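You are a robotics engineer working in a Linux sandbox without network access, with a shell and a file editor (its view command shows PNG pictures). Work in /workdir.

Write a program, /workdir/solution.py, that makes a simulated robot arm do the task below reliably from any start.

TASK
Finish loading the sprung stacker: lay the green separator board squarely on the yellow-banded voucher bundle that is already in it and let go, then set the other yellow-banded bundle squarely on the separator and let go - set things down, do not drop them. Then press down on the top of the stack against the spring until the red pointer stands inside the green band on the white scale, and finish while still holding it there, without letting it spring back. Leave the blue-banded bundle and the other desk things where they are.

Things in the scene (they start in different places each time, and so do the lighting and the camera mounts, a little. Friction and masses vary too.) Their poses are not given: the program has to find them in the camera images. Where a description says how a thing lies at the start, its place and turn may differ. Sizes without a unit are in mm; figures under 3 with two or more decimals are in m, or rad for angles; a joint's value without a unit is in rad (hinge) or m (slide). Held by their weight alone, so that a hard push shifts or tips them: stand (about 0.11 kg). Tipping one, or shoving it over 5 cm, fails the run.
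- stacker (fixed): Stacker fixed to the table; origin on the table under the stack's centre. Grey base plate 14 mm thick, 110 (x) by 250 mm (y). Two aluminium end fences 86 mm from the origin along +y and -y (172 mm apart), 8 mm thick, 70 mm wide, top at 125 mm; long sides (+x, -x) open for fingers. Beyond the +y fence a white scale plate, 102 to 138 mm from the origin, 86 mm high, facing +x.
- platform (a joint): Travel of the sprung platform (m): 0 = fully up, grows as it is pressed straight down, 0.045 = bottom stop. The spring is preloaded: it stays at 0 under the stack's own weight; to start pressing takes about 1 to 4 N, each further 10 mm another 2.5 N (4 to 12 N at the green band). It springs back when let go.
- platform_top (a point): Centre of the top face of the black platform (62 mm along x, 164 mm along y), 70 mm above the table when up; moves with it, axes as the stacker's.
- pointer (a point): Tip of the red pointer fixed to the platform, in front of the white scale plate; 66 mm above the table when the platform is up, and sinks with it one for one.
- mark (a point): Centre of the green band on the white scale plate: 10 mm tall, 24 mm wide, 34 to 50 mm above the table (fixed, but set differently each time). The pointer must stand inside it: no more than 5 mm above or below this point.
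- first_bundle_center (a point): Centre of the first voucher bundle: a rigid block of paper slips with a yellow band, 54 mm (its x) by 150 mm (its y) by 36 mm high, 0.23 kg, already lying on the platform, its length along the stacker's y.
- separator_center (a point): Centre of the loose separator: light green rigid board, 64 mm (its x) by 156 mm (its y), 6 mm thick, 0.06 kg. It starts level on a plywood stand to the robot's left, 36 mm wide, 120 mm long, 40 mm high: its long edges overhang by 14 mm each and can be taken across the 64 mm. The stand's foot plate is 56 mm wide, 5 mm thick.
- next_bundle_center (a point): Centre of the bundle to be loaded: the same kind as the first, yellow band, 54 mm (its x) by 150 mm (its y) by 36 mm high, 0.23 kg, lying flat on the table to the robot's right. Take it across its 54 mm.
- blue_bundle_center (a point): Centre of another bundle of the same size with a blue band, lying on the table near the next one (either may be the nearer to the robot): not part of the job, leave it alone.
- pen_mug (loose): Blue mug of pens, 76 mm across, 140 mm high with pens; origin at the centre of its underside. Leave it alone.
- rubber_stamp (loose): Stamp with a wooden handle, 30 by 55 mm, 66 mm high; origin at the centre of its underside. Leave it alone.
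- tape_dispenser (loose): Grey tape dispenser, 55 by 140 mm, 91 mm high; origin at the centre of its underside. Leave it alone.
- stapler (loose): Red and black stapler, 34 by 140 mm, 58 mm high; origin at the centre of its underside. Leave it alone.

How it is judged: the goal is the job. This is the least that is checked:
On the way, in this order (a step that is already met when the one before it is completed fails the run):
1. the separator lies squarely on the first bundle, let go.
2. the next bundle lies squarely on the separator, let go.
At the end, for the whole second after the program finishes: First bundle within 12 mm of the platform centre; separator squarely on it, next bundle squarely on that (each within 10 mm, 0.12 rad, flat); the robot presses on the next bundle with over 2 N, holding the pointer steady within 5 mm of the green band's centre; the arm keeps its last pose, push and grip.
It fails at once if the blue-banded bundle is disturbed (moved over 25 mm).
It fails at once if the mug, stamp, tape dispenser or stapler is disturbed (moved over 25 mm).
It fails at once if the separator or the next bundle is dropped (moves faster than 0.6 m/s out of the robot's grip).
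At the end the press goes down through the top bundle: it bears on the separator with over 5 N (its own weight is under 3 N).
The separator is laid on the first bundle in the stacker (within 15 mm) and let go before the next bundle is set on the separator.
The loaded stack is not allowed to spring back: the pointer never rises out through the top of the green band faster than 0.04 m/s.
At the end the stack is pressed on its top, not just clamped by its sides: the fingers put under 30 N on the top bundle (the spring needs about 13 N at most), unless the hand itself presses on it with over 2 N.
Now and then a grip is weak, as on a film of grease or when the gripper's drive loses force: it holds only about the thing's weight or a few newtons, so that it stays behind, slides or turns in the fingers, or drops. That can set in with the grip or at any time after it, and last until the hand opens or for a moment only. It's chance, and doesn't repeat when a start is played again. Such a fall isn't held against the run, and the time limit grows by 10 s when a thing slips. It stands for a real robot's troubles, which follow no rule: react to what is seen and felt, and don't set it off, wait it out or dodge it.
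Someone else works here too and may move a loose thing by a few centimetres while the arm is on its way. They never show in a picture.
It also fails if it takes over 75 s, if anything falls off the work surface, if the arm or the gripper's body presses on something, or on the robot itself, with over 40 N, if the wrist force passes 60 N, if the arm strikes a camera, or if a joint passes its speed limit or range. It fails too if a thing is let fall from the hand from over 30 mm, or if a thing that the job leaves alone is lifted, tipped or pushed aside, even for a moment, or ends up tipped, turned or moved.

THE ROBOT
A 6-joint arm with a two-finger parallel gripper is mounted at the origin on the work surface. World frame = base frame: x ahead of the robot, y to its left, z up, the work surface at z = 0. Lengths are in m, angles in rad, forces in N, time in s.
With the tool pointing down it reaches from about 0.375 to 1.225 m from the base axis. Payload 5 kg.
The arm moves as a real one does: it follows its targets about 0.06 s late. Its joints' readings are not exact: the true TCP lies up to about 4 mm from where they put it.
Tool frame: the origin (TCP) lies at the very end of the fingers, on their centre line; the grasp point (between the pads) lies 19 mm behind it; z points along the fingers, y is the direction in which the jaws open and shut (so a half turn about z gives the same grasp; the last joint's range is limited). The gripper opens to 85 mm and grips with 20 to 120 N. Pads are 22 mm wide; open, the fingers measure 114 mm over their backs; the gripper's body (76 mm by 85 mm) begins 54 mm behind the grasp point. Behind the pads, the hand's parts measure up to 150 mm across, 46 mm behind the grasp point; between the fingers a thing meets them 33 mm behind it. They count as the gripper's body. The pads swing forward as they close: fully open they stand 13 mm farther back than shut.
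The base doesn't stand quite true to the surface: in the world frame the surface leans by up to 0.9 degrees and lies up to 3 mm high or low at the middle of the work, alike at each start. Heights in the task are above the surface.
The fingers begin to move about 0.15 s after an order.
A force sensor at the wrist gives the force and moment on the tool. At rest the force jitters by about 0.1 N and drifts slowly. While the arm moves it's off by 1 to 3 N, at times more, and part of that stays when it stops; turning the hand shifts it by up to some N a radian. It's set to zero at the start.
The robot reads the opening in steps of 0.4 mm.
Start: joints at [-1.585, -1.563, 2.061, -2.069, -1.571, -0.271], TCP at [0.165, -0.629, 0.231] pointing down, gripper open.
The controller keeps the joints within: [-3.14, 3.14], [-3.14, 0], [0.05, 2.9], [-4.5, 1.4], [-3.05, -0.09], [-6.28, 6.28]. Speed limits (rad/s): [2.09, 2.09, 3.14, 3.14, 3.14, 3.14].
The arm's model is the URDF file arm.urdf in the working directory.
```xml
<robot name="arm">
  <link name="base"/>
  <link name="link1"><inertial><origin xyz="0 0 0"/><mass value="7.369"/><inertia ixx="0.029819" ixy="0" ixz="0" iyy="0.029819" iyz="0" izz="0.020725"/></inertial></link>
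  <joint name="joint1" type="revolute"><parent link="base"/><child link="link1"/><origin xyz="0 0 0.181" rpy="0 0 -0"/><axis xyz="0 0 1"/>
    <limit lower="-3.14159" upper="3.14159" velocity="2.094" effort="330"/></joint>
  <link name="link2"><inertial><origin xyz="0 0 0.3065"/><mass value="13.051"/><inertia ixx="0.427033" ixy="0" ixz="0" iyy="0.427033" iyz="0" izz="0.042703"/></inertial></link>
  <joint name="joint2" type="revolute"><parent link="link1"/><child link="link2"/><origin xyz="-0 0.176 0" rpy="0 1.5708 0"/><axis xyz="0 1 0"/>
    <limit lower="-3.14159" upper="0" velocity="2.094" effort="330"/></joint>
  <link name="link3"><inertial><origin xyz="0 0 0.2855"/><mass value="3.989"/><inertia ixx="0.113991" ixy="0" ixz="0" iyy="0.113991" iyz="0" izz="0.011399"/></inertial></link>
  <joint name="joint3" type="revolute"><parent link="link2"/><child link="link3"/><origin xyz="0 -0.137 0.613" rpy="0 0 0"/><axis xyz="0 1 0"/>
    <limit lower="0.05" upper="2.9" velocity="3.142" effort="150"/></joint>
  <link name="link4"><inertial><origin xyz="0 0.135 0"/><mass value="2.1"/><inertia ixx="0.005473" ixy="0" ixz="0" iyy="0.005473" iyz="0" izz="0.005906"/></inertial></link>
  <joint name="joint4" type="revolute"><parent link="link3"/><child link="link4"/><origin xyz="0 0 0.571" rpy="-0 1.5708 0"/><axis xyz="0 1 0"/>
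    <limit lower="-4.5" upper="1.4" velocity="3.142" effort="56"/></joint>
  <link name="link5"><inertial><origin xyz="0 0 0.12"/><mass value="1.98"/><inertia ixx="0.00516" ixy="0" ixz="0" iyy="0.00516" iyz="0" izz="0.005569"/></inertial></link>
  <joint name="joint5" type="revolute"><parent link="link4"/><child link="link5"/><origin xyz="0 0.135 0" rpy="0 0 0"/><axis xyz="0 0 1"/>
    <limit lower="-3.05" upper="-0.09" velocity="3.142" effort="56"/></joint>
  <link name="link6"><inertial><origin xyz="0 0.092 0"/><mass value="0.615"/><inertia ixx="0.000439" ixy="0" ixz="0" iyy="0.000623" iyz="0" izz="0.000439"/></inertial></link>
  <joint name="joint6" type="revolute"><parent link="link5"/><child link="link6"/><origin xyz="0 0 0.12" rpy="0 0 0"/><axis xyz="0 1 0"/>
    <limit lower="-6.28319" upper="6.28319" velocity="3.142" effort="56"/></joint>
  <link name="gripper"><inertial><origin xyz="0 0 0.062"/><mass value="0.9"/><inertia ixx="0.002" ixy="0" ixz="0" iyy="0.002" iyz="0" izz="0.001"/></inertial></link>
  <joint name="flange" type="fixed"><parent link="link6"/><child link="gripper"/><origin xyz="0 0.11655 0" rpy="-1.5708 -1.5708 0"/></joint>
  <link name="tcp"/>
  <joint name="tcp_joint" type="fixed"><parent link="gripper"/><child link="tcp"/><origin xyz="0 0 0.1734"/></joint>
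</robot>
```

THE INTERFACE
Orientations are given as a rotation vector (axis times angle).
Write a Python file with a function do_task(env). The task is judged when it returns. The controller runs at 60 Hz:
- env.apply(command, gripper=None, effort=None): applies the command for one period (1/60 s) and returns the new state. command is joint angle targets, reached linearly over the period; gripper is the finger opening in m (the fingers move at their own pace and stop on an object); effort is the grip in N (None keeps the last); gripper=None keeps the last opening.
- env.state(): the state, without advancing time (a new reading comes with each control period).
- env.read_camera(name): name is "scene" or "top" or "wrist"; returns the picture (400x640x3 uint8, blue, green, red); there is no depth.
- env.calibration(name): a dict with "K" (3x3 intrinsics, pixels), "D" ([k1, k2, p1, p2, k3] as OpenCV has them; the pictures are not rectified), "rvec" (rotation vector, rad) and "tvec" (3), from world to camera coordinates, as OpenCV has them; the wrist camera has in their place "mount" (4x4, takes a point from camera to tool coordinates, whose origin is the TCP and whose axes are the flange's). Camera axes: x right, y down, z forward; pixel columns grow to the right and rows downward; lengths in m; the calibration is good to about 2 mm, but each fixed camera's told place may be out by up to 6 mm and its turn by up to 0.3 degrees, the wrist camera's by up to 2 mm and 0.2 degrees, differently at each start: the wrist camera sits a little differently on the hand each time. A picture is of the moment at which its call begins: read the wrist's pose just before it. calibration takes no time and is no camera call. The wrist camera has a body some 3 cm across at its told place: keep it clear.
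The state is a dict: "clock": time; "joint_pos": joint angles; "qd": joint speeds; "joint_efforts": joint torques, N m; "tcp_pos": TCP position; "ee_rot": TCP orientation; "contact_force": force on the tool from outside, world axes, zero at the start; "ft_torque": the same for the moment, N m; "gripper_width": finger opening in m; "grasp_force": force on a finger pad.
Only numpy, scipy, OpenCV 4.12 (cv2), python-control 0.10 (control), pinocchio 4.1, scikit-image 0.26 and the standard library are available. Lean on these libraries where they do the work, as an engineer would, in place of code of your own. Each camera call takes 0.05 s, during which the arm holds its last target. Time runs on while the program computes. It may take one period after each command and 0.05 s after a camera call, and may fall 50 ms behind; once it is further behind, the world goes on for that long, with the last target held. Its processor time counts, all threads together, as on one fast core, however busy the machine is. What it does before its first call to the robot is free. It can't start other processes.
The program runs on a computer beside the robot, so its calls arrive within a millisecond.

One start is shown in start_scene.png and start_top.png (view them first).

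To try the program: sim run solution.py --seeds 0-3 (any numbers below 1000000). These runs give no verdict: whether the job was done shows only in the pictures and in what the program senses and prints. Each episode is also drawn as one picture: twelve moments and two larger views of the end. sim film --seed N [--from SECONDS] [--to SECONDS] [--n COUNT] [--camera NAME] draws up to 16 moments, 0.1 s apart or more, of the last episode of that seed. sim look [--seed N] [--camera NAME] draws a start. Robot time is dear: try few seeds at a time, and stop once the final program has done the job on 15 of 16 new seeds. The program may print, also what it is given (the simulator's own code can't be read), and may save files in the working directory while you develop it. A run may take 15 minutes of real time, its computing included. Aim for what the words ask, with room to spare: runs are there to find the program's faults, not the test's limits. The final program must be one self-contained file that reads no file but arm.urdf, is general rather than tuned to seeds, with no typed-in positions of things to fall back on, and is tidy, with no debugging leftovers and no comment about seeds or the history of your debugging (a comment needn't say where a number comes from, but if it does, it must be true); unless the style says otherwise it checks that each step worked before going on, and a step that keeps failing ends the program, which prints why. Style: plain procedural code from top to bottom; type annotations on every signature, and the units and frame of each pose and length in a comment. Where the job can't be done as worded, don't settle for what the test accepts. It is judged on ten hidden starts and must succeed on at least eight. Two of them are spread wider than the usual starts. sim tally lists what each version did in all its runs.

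View /workdir/start_scene.png

View /workdir/start_top.png

```bash
cd /workdir; ls -la; sim --help; sim run --help; sim look --help; sim film --help; nproc; python3 -c "import cv2,pinocchio,matplotlib"
```

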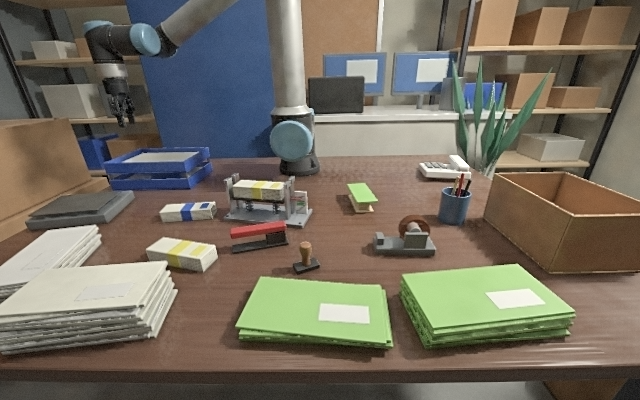

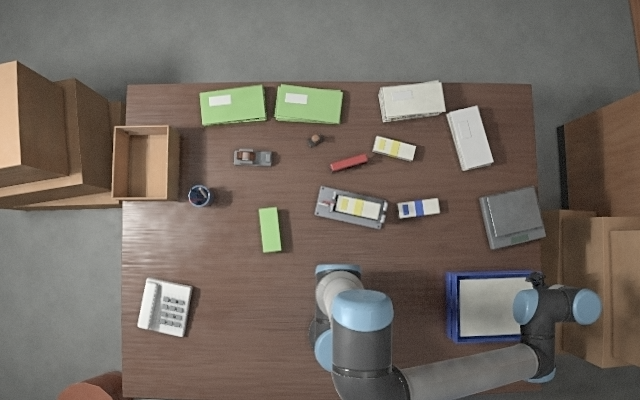

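```text
total 732
drwxr-xr-x  3 agent agent   4096 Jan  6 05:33 .
drwxr-xr-x 23 root  root    4096 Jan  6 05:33 ..
-rw-r--r--  1 agent agent   2861 Jan  1  1970 arm.urdf
drwxr-xr-x  2 agent agent   4096 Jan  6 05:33 pics
-rw-r--r--  1 agent agent 383054 Jan  1  1970 start_scene.png
-rw-r--r--  1 agent agent 344841 Jan  1  1970 start_top.png
usage: sim [-h] {run,look,film,tally} ...

positional arguments:
  {run,look,film,tally}

options:
  -h, --help            show this help message and exit
usage: sim run [-h] [--seeds SEEDS] [--film] program

positional arguments:
  program

options:
  -h, --help     show this help message and exit
  --seeds SEEDS
  --film
usage: sim look [-h] [--seed SEED] [--camera CAMERA]

options:
  -h, --help       show this help message and exit
  --seed SEED
  --camera CAMERA
usage: sim film [-h] [--seed SEED] [--from START] [--to STOP] [--n N]
                [--camera CAMERA]

options:
  -h, --help       show this help message and exit
  --seed SEED
  --from START
  --to STOP
  --n N
  --camera CAMERA
4
```

```bash
cd /workdir; for s in 0 1 2 3 4 5; do sim look --seed $s --camera top; done; sim look --seed 0 --camera wrist; ls pics; sim tally
```

```text
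picture: /workdir/pics/look_1.png
picture: /workdir/pics/look_2.png
picture: /workdir/pics/look_3.png
picture: /workdir/pics/look_4.png
picture: /workdir/pics/look_5.png
picture: /workdir/pics/look_6.png
picture: /workdir/pics/look_7.png
look_1.png
look_2.png
look_3.png
look_4.png
look_5.png
look_6.png
look_7.png
no runs yet
```

```bash
cd /workdir; python3 -c "
import cv2,numpy as np
I=[cv2.imread(f'pics/look_{i}.png') for i in range(1,8)]
print([i.shape for i in I])
cv2.imwrite('m.png',np.vstack([np.hstack(I[0:2]),np.hstack(I[2:4]),np.hstack(I[4:6])]))"
```

View /workdir/m.png

View /workdir/pics/look_7.png

```text
[(400, 640, 3), (400, 640, 3), (400, 640, 3), (400, 640, 3), (400, 640, 3), (400, 640, 3), (400, 640, 3)]
```

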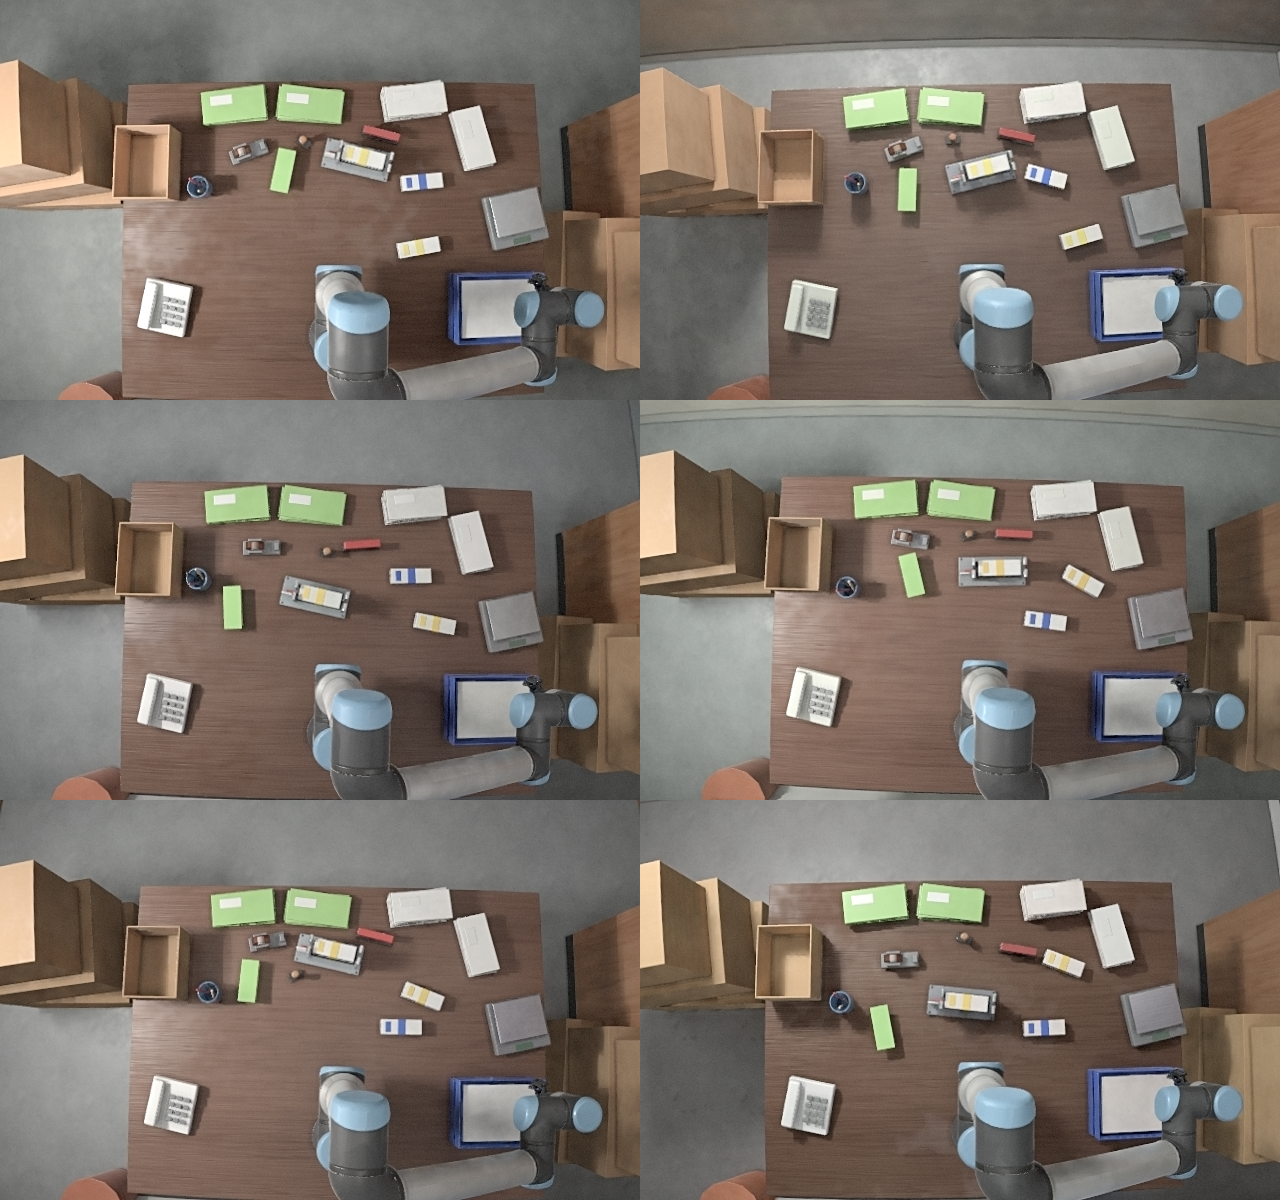

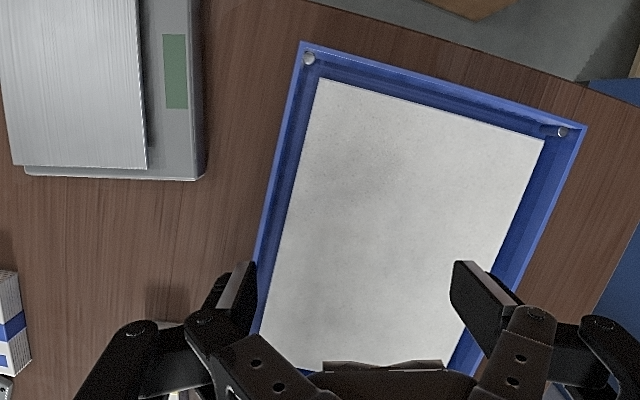

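```bash
cd /workdir; mkdir -p d; cat > p0.py <<'E'
import numpy as np, cv2, pickle, time
def do_task(env):
    np.set_printoptions(precision=4,suppress=True)
    print(env.state())
    d={}
    for n in ['scene','top','wrist']:
        print(n,env.calibration(n)); d[n]=(env.read_camera(n),env.calibration(n))
    pickle.dump(d,open('d/p0.pkl','wb'))
E
sim run p0.py --seeds 0; python3 -c "
import pickle,cv2,numpy as np
d=pickle.load(open('d/p0.pkl','rb'))
for n in ['scene','top']:
    c=d[n][1];R=cv2.Rodrigues(np.array(c['rvec']))[0];print(n,-R.T@np.array(c['tvec']),R)
a=cv2.resize(d['scene'][0][130:290,140:480],None,fx=4,fy=4,interpolation=cv2.INTER_CUBIC)
b=cv2.resize(d['top'][0][110:270,170:510],None,fx=4,fy=4,interpolation=cv2.INTER_CUBIC)
cv2.imwrite('m.png',np.vstack([a,b]))"
```

View /workdir/m.png

```text
seed 0: ran (1.45 s)
  peaks (forces smoothed over 0.04 s; joint_speed as a share of its limit): {'wrist_N': 0.04, 'joint_speed': 0.0}
  printed:
    {'clock': 0.0, 'joint_pos': array([-1.585 , -1.5633,  2.0612, -2.0688, -1.5708, -0.271 ]), 'qd': array([ 0.0013, -0.0012, -0.0034, -0.0013, -0.0036,  0.0001]), 'joint_efforts': array([ -0.1151, -42.3496, -41.479 ,  -4.1228,  -0.0036,   0.0031]), 'tcp_pos': array([ 0.1651, -0.6287,  0.2313]), 'ee_rot': array([ 2.4875, -1.9187,  0.0001]), 'contact_force': array([0., 0., 0.]), 'ft_torque': array([-0.0001, -0.0011,  0.0007]), 'grasp_force': 0.0, 'gripper_width': 0.085314}
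    scene {'K': array([[266.3904,   0.    , 317.2035],
           [  0.    , 266.3904, 202.3911],
           [  0.    ,   0.    ,   1.    ]]), 'D': array([-0.0165,  0.    ,  0.    ,  0.    ,  0.    ]), 'rvec': array([ 1.5091,  1.5673, -0.9753]), 'tvec': array([-0.0676, -0.1602,  1.2511])}
    top {'K': array([[455.5069,   0.    , 315.182 ],
           [  0.    , 455.5069, 191.0932],
           [  0.    ,   0.    ,   1.    ]]), 'D': array([-0.1287,  0.    ,  0.    ,  0.    ,  0.    ]), 'rvec': array([ 2.166 , -2.1817,  0.1083]), 'tvec': array([0.0755, 0.5264, 1.6404])}
    wrist {'K': array([[332.8217,   0.    , 314.8968],
           [  0.    , 332.8217, 202.2958],
           [  0.    ,   0.    ,   1.    ]]), 'D': array([-0.0707,  0.    ,  0.    ,  0.    ,  0.    ]), 'mount': array([[-0.0003, -0.9592, -0.2826,  0.0724],
           [ 1.    , -0.0001, -0.0007, -0.0171],
           [ 0.0007, -0.2826,  0.9592, -0.1421],
           [ 0.    ,  0.    ,  0.    ,  1.    ]])}
1 run
scene [1.19197765 0.10756691 0.40400405] [[-0.03498039  0.99937779  0.00451753]
 [ 0.43737305  0.01937312 -0.89907146]
 [-0.89859957 -0.02947402 -0.43777859]]
top [0.36722175 0.07806832 1.68305844] [[-0.00735698 -0.99996797  0.00315207]
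 [-0.99536769  0.00702089 -0.09588468]
 [ 0.09585947 -0.00384289 -0.99538746]]
```

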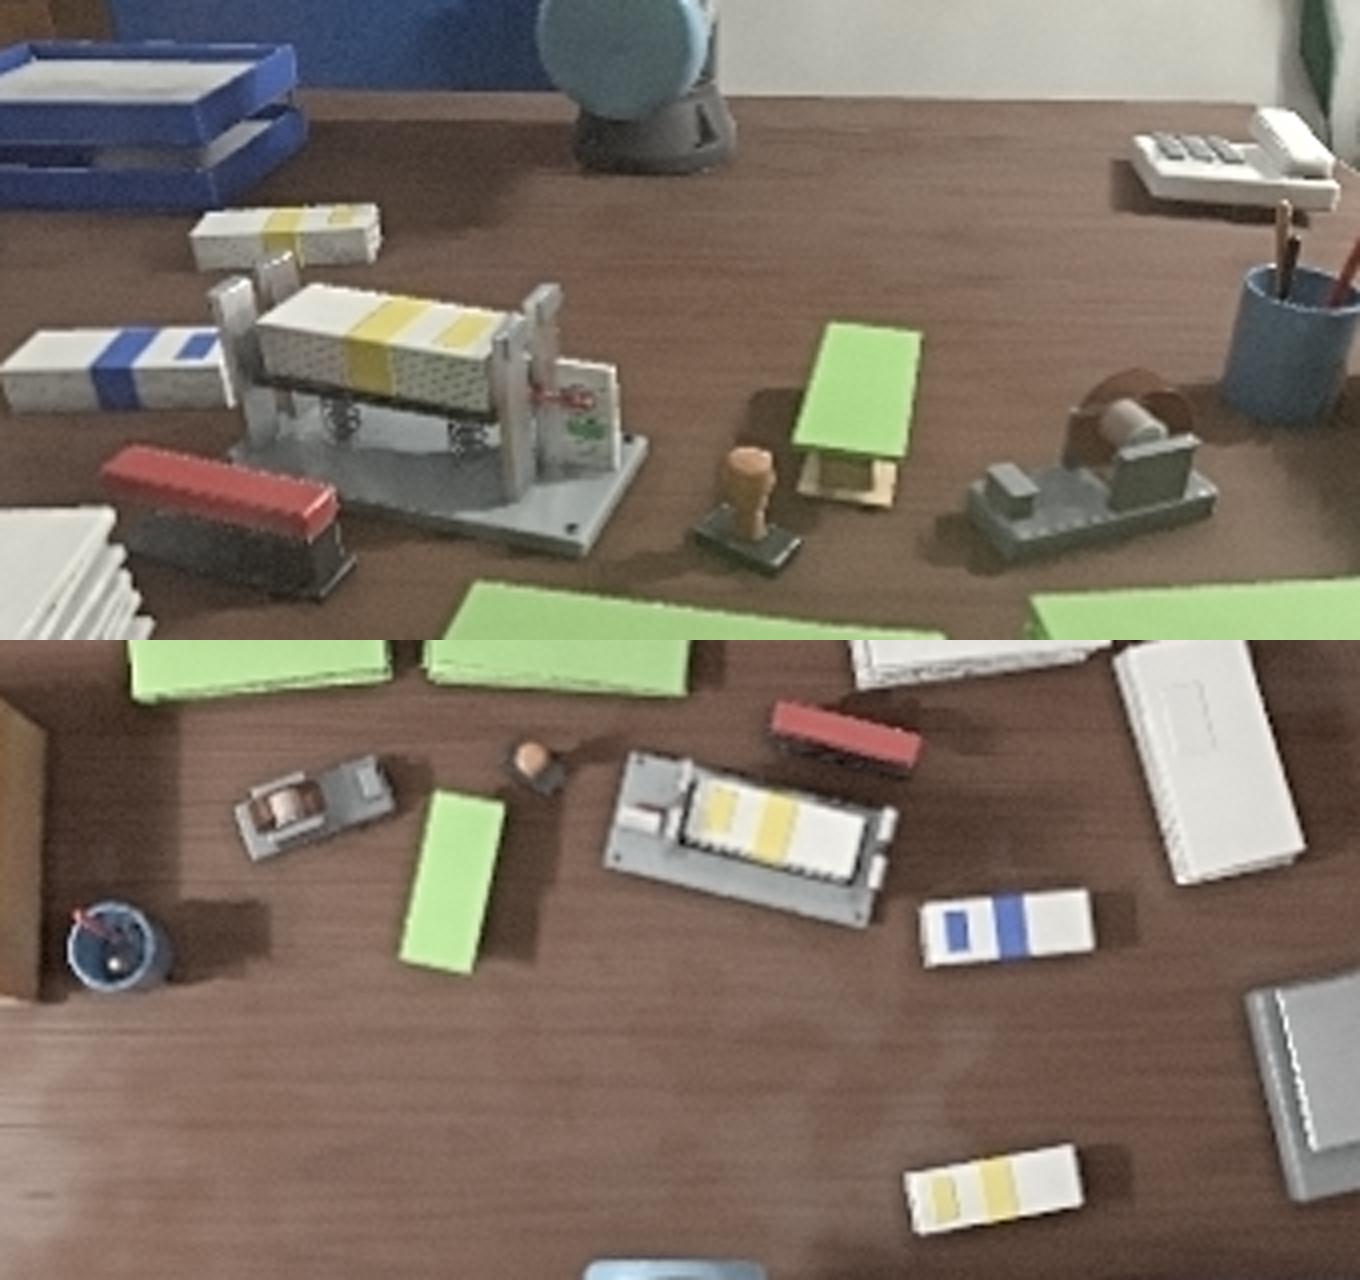

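```bash
cd /workdir; python3 -c "
import cv2,numpy as np
rows=[]
for i in [1,2,5,6]:
    I=cv2.imread(f'pics/look_{i}.png')[110:270,200:480]
    L=cv2.cvtColor(I,cv2.COLOR_BGR2LAB).astype(int)
    ch=[I]+[cv2.cvtColor(np.clip(c,0,255).astype('uint8'),cv2.COLOR_GRAY2BGR) for c in [L[...,0],(L[...,1]-128)*3+128,(L[...,2]-128)*3+128]]
    rows.append(np.hstack(ch))
cv2.imwrite('m.png',cv2.resize(np.vstack(rows),None,fx=1.6,fy=1.6))
I=cv2.imread('pics/look_1.png');H=cv2.cvtColor(I,cv2.COLOR_BGR2HSV);L=cv2.cvtColor(I,cv2.COLOR_BGR2LAB)
for n,(x,y) in dict(yel=(419,247),white=(432,245),sep=(283,170),table=(300,230),base=(345,169),yel2=(363,157),stamp=(302,139),blue=(423,181)).items(): print(n,I[y,x],H[y,x],L[y,x])
"
```

View /workdir/m.png

```text
yel [147 215 227] [ 26  90 227] [218 122 163]
white [214 219 221] [ 21   8 221] [223 128 131]
sep [163 233 193] [ 47  77 233] [225 103 158]
table [ 99 112 137] [ 10  71 137] [126 136 139]
base [179 180 177] [ 80   4 180] [186 127 128]
yel2 [146 222 235] [ 26  97 235] [224 122 167]
stamp [139 165 203] [ 12  80 203] [180 138 147]
blue [187 124 103] [113 115 187] [135 137  92]
```

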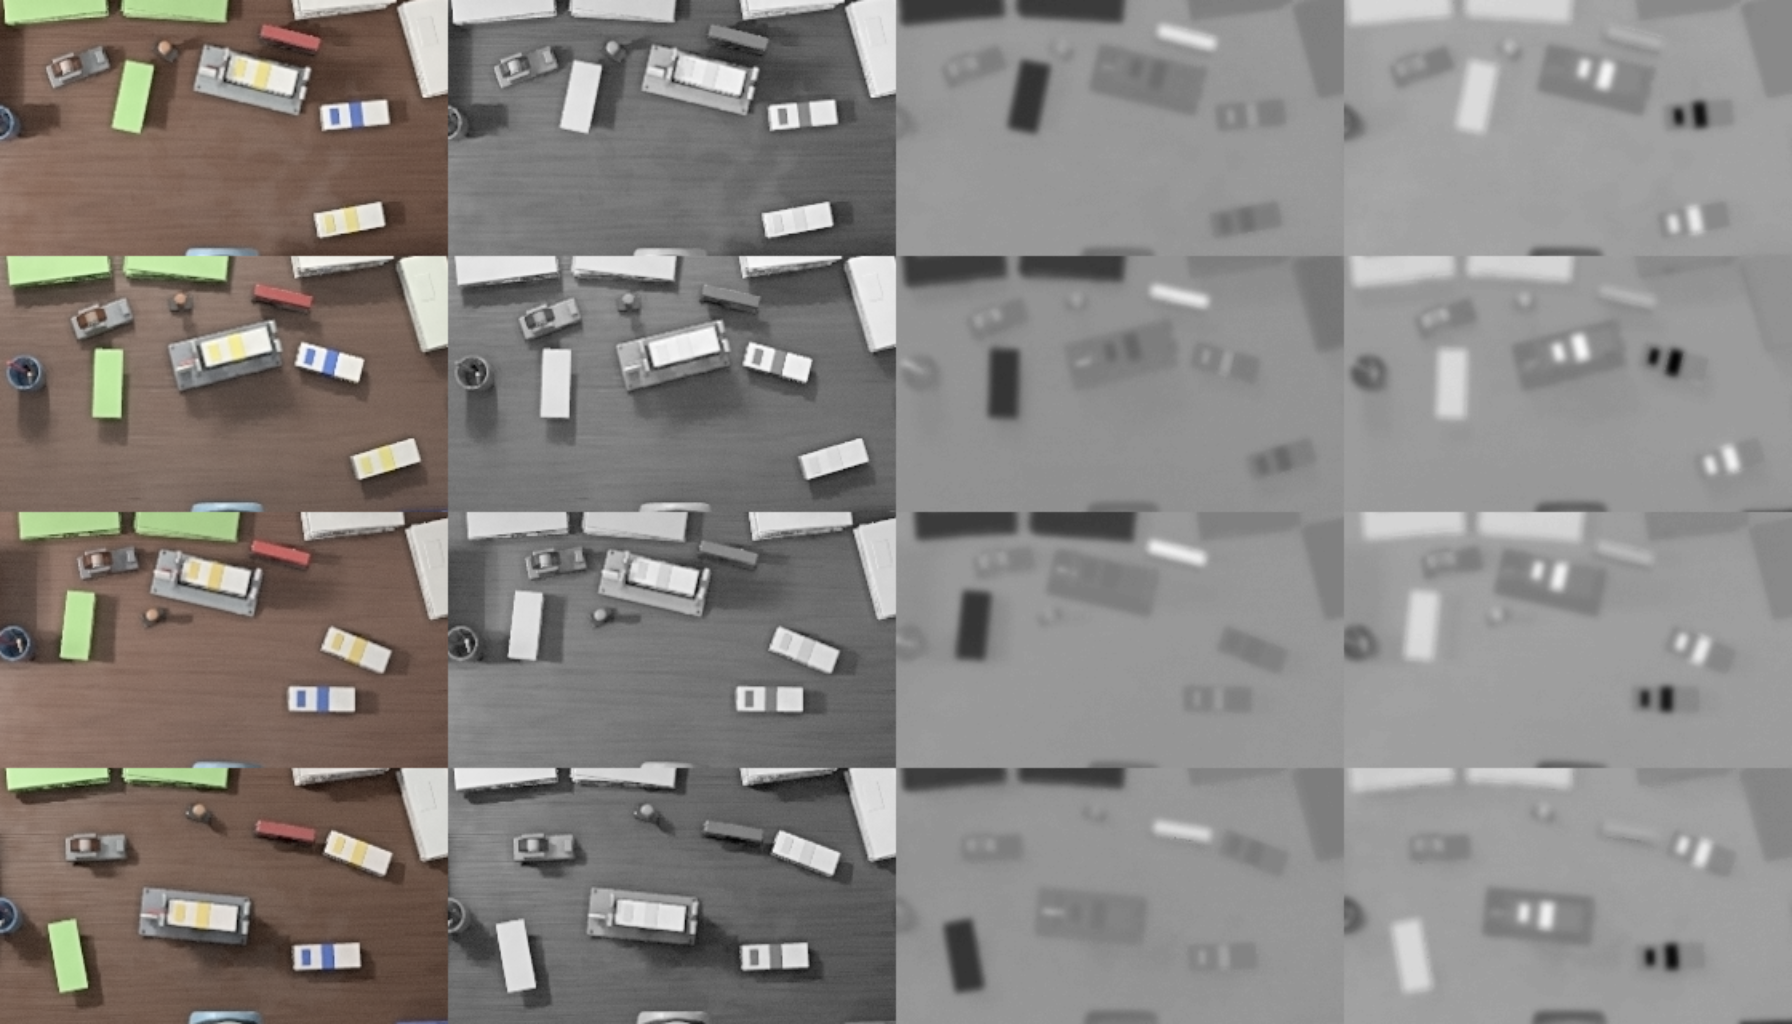

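```bash
cd /workdir; cat > p1.py <<'E'
import numpy as np, cv2, pickle, pinocchio as pin
from scipy.spatial.transform import Rotation as Rot
M=pin.buildModelFromUrdf('arm.urdf');D=M.createData();F=M.getFrameId('tcp')
def fk(q):
    pin.framesForwardKinematics(M,D,q);return D.oMf[F].homogeneous.copy()
def ik(T,q):
    q=q.copy()
    for _ in range(20):
        C=fk(q);e=np.r_[T[:3,3]-C[:3,3],pin.log3(T[:3,:3]@C[:3,:3].T)]
        if np.abs(e).max()<1e-6:break
        q+=np.linalg.solve(pin.computeFrameJacobian(M,D,q,F,pin.LOCAL_WORLD_ALIGNED),e)
    return q
def down(p,yaw,tilt=0):
    T=np.eye(4);T[:3,:3]=Rot.from_euler('ZYX',[yaw,tilt,np.pi]).as_matrix();T[:3,3]=p;return T
def do_task(env):
    q=[np.array(env.state()['joint_pos'])];log=[];pics={}
    def step(g=None,e=None):
        s=env.apply(q[0],g,e);log.append((s,fk(q[0])));return s
    def wait(t,g=None,e=None):
        for _ in range(int(t*60)):step(g,e)
    def move(T,t):
        A=fk(q[0]);w=pin.log3(T[:3,:3]@A[:3,:3].T);n=int(t*60)
        for i in range(1,n+1):
            u=i/n;s=u**3*(10-15*u+6*u*u);X=np.eye(4);X[:3,:3]=pin.exp3(w*s)@A[:3,:3];X[:3,3]=A[:3,3]+s*(T[:3,3]-A[:3,3])
            q[0]=ik(X,q[0]);step()
    def snap(n,cam='wrist'):
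        wait(.3);s=env.state();pics[n]=(env.read_camera(cam),env.calibration(cam),s);print(n,round(s['clock'],2),s['tcp_pos'].round(4),s['contact_force'].round(2),s['gripper_width'],s['grasp_force'])
    c=env.calibration('top');R=cv2.Rodrigues(c['rvec'])[0];o=-R.T@c['tvec']
    def bp(u,v,z):
        r=R.T@np.r_[cv2.undistortPoints(np.array([[[u/4+170-.375,(v-640)/4+110-.375]]],float),c['K'],c['D']).ravel(),1];return o+r*(z-o[2])/r[2]
    def obj(a,b,z):
        a=bp(*a,z);b=bp(*b,z);return (a+b)/2,np.arctan2(*(b-a)[1::-1])
    nb,ny=obj((912,1203),(1079,1175),.036);fb,fy=obj((692,808),(862,848),.106);sp,sy=obj((436,966),(469,797),.046)
    print(nb,ny,fb,fy,sp,sy)
    def ax(y):return np.array([np.cos(y),np.sin(y),0])
    Z=np.array([0,0,1.])
    move(down([.3,-.5,.25],ny),1.5)
    move(down(nb+Z*.12-.03*ax(ny),ny),1.5);snap('nb1')
    move(down(nb+Z*.07-.06*ax(ny),ny),.8);snap('nb2')
    move(down(nb+Z*.04,ny),.8);snap('nb3')
    move(down(nb+Z*.2,ny),.8)
    move(down(fb+Z*.12-.03*ax(fy),fy),1.5);snap('fb1')
    move(down(fb+Z*.07-.06*ax(fy),fy),.8);snap('fb2')
    x=ax(fy+np.pi/2);y=-ax(fy)
    pl=fb+.12*y;pl[2]=0
    move(down(pl+.075*x+.2*Z,fy+np.pi/2,.45),1.5);snap('sc1')
    move(down(pl+.09*x+.16*Z,fy+np.pi/2,.7),1.2);snap('sc2')
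    move(down(pl+.02*x+.2*Z,fy+np.pi/2,.1),1.2);snap('sc3')
    move(down(sp+Z*.15-.03*ax(sy),sy),1.5);snap('sp1')
    move(down(sp+Z*.08-.05*ax(sy),sy),.8);snap('sp2')
    move(down(sp+Z*.04,sy),.8);snap('sp3')
    move(down(sp+Z*.2,sy),.8)
    move(down(nb+Z*.2,ny),2.5)
    move(down(nb-Z*.026,ny),1.5);snap('nb4')
    wait(1,0.0,60);snap('nb5')
    move(down(nb+Z*.1,ny),1.);snap('nb6');snap('nb6s','scene')
    move(down(nb-Z*.02,ny),1.);snap('nb7')
    p=nb-Z*.02;f0=env.state()['contact_force'][2]
    for i in range(120):
        p=p-Z*.01/60;q[0]=ik(down(p,ny),q[0]);s=step()
        if s['contact_force'][2]-f0>6:break
    snap('nb8');wait(.8,.085);move(down(nb+Z*.1,ny),1.);snap('nb9')
    pickle.dump((pics,log),open('d/p1.pkl','wb'))
E
sim run p1.py --seeds 0; python3 -c "
import pickle,cv2,numpy as np
p,l=pickle.load(open('d/p1.pkl','rb'))
k='nb1 nb2 nb3 fb1 fb2 sc1 sc2 sc3 sp1 sp2 sp3 nb4 nb5 nb6 nb9'.split()
cv2.imwrite('m.png',np.vstack([np.hstack([p[n][0] for n in k[i:i+3]]) for i in range(0,15,3)]))"
```

View /workdir/m.png

```text
seed 0: ran (32.58 s, 0.08 s of it while the program computed)
  peaks (forces smoothed over 0.04 s; joint_speed as a share of its limit): {'wrist_N': 34.25, 'joint_speed': 0.58}
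  printed:
    [ 0.32009089 -0.30159024  0.036     ] -1.4224512676225411 [ 0.63956347 -0.10002734  0.106     ] -1.8096317405937772 [0.6030155  0.18884682 0.046     ] -0.19119684517914512
    nb1 3.3 [ 0.3157 -0.2719  0.156 ] [ 1.15 -0.07 -0.24] 0.085314 0.0
    nb2 4.45 [ 0.3112 -0.2422  0.106 ] [ 0.97  0.03 -0.21] 0.085314 0.0
    nb3 5.6 [ 0.3201 -0.3016  0.076 ] [ 0.8  -0.12 -0.27] 0.085314 0.0
    fb1 8.25 [ 0.6467 -0.0709  0.226 ] [ 3.92 -1.87  0.03] 0.085314 0.0
    fb2 9.4 [ 0.6538 -0.0417  0.176 ] [ 3.77 -1.98  0.04] 0.085314 0.0
    sc1 11.25 [ 0.7408 -0.0012  0.2   ] [-8.5  -3.18  3.22] 0.085314 0.0
    sc2 12.8 [ 0.7554 -0.0047  0.16  ] [-7.37 -3.22  5.53] 0.085314 0.0
    sc3 14.35 [0.6874 0.0118 0.2   ] [-8.97 -2.92  0.75] 0.085314 0.0
    sp1 16.2 [0.5736 0.1946 0.196 ] [-9.34 -3.24 -0.2 ] 0.085314 0.0
    sp2 17.35 [0.5539 0.1983 0.126 ] [-9.06 -3.4   0.11] 0.085314 0.0
    sp3 18.5 [0.603  0.1888 0.086 ] [-9.36 -3.72 -0.18] 0.085314 0.0
    nb4 23.65 [ 0.3201 -0.3016  0.01  ] [ 0.77 -0.08 -0.01] 0.085314 0.0
    nb5 25.0 [ 0.3202 -0.3019  0.0104] [-3.38  7.9  21.89] 0.052746 58.392019271850586
    nb6 26.35 [ 0.32   -0.3014  0.1358] [ 0.92 -0.17 -2.77] 0.052392 63.076629638671875
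    nb6s 26.7 [ 0.32   -0.3014  0.1358] [ 0.87 -0.08 -2.78] 0.052392 63.075889348983765
    nb7 28.05 [ 0.32   -0.3014  0.0159] [ 0.53 -0.22 -2.8 ] 0.052392 63.0552077293396
    nb8 29.0 [ 0.3202 -0.3019  0.0104] [-4.09 11.5  27.89] 0.052746 66.50433897972107
    nb9 31.15 [ 0.3201 -0.3016  0.136 ] [ 0.89 -0.25  0.17] 0.08496 0.0
seed 0 drawn, picture: /workdir/pics/film_2_0.png
1 run
```

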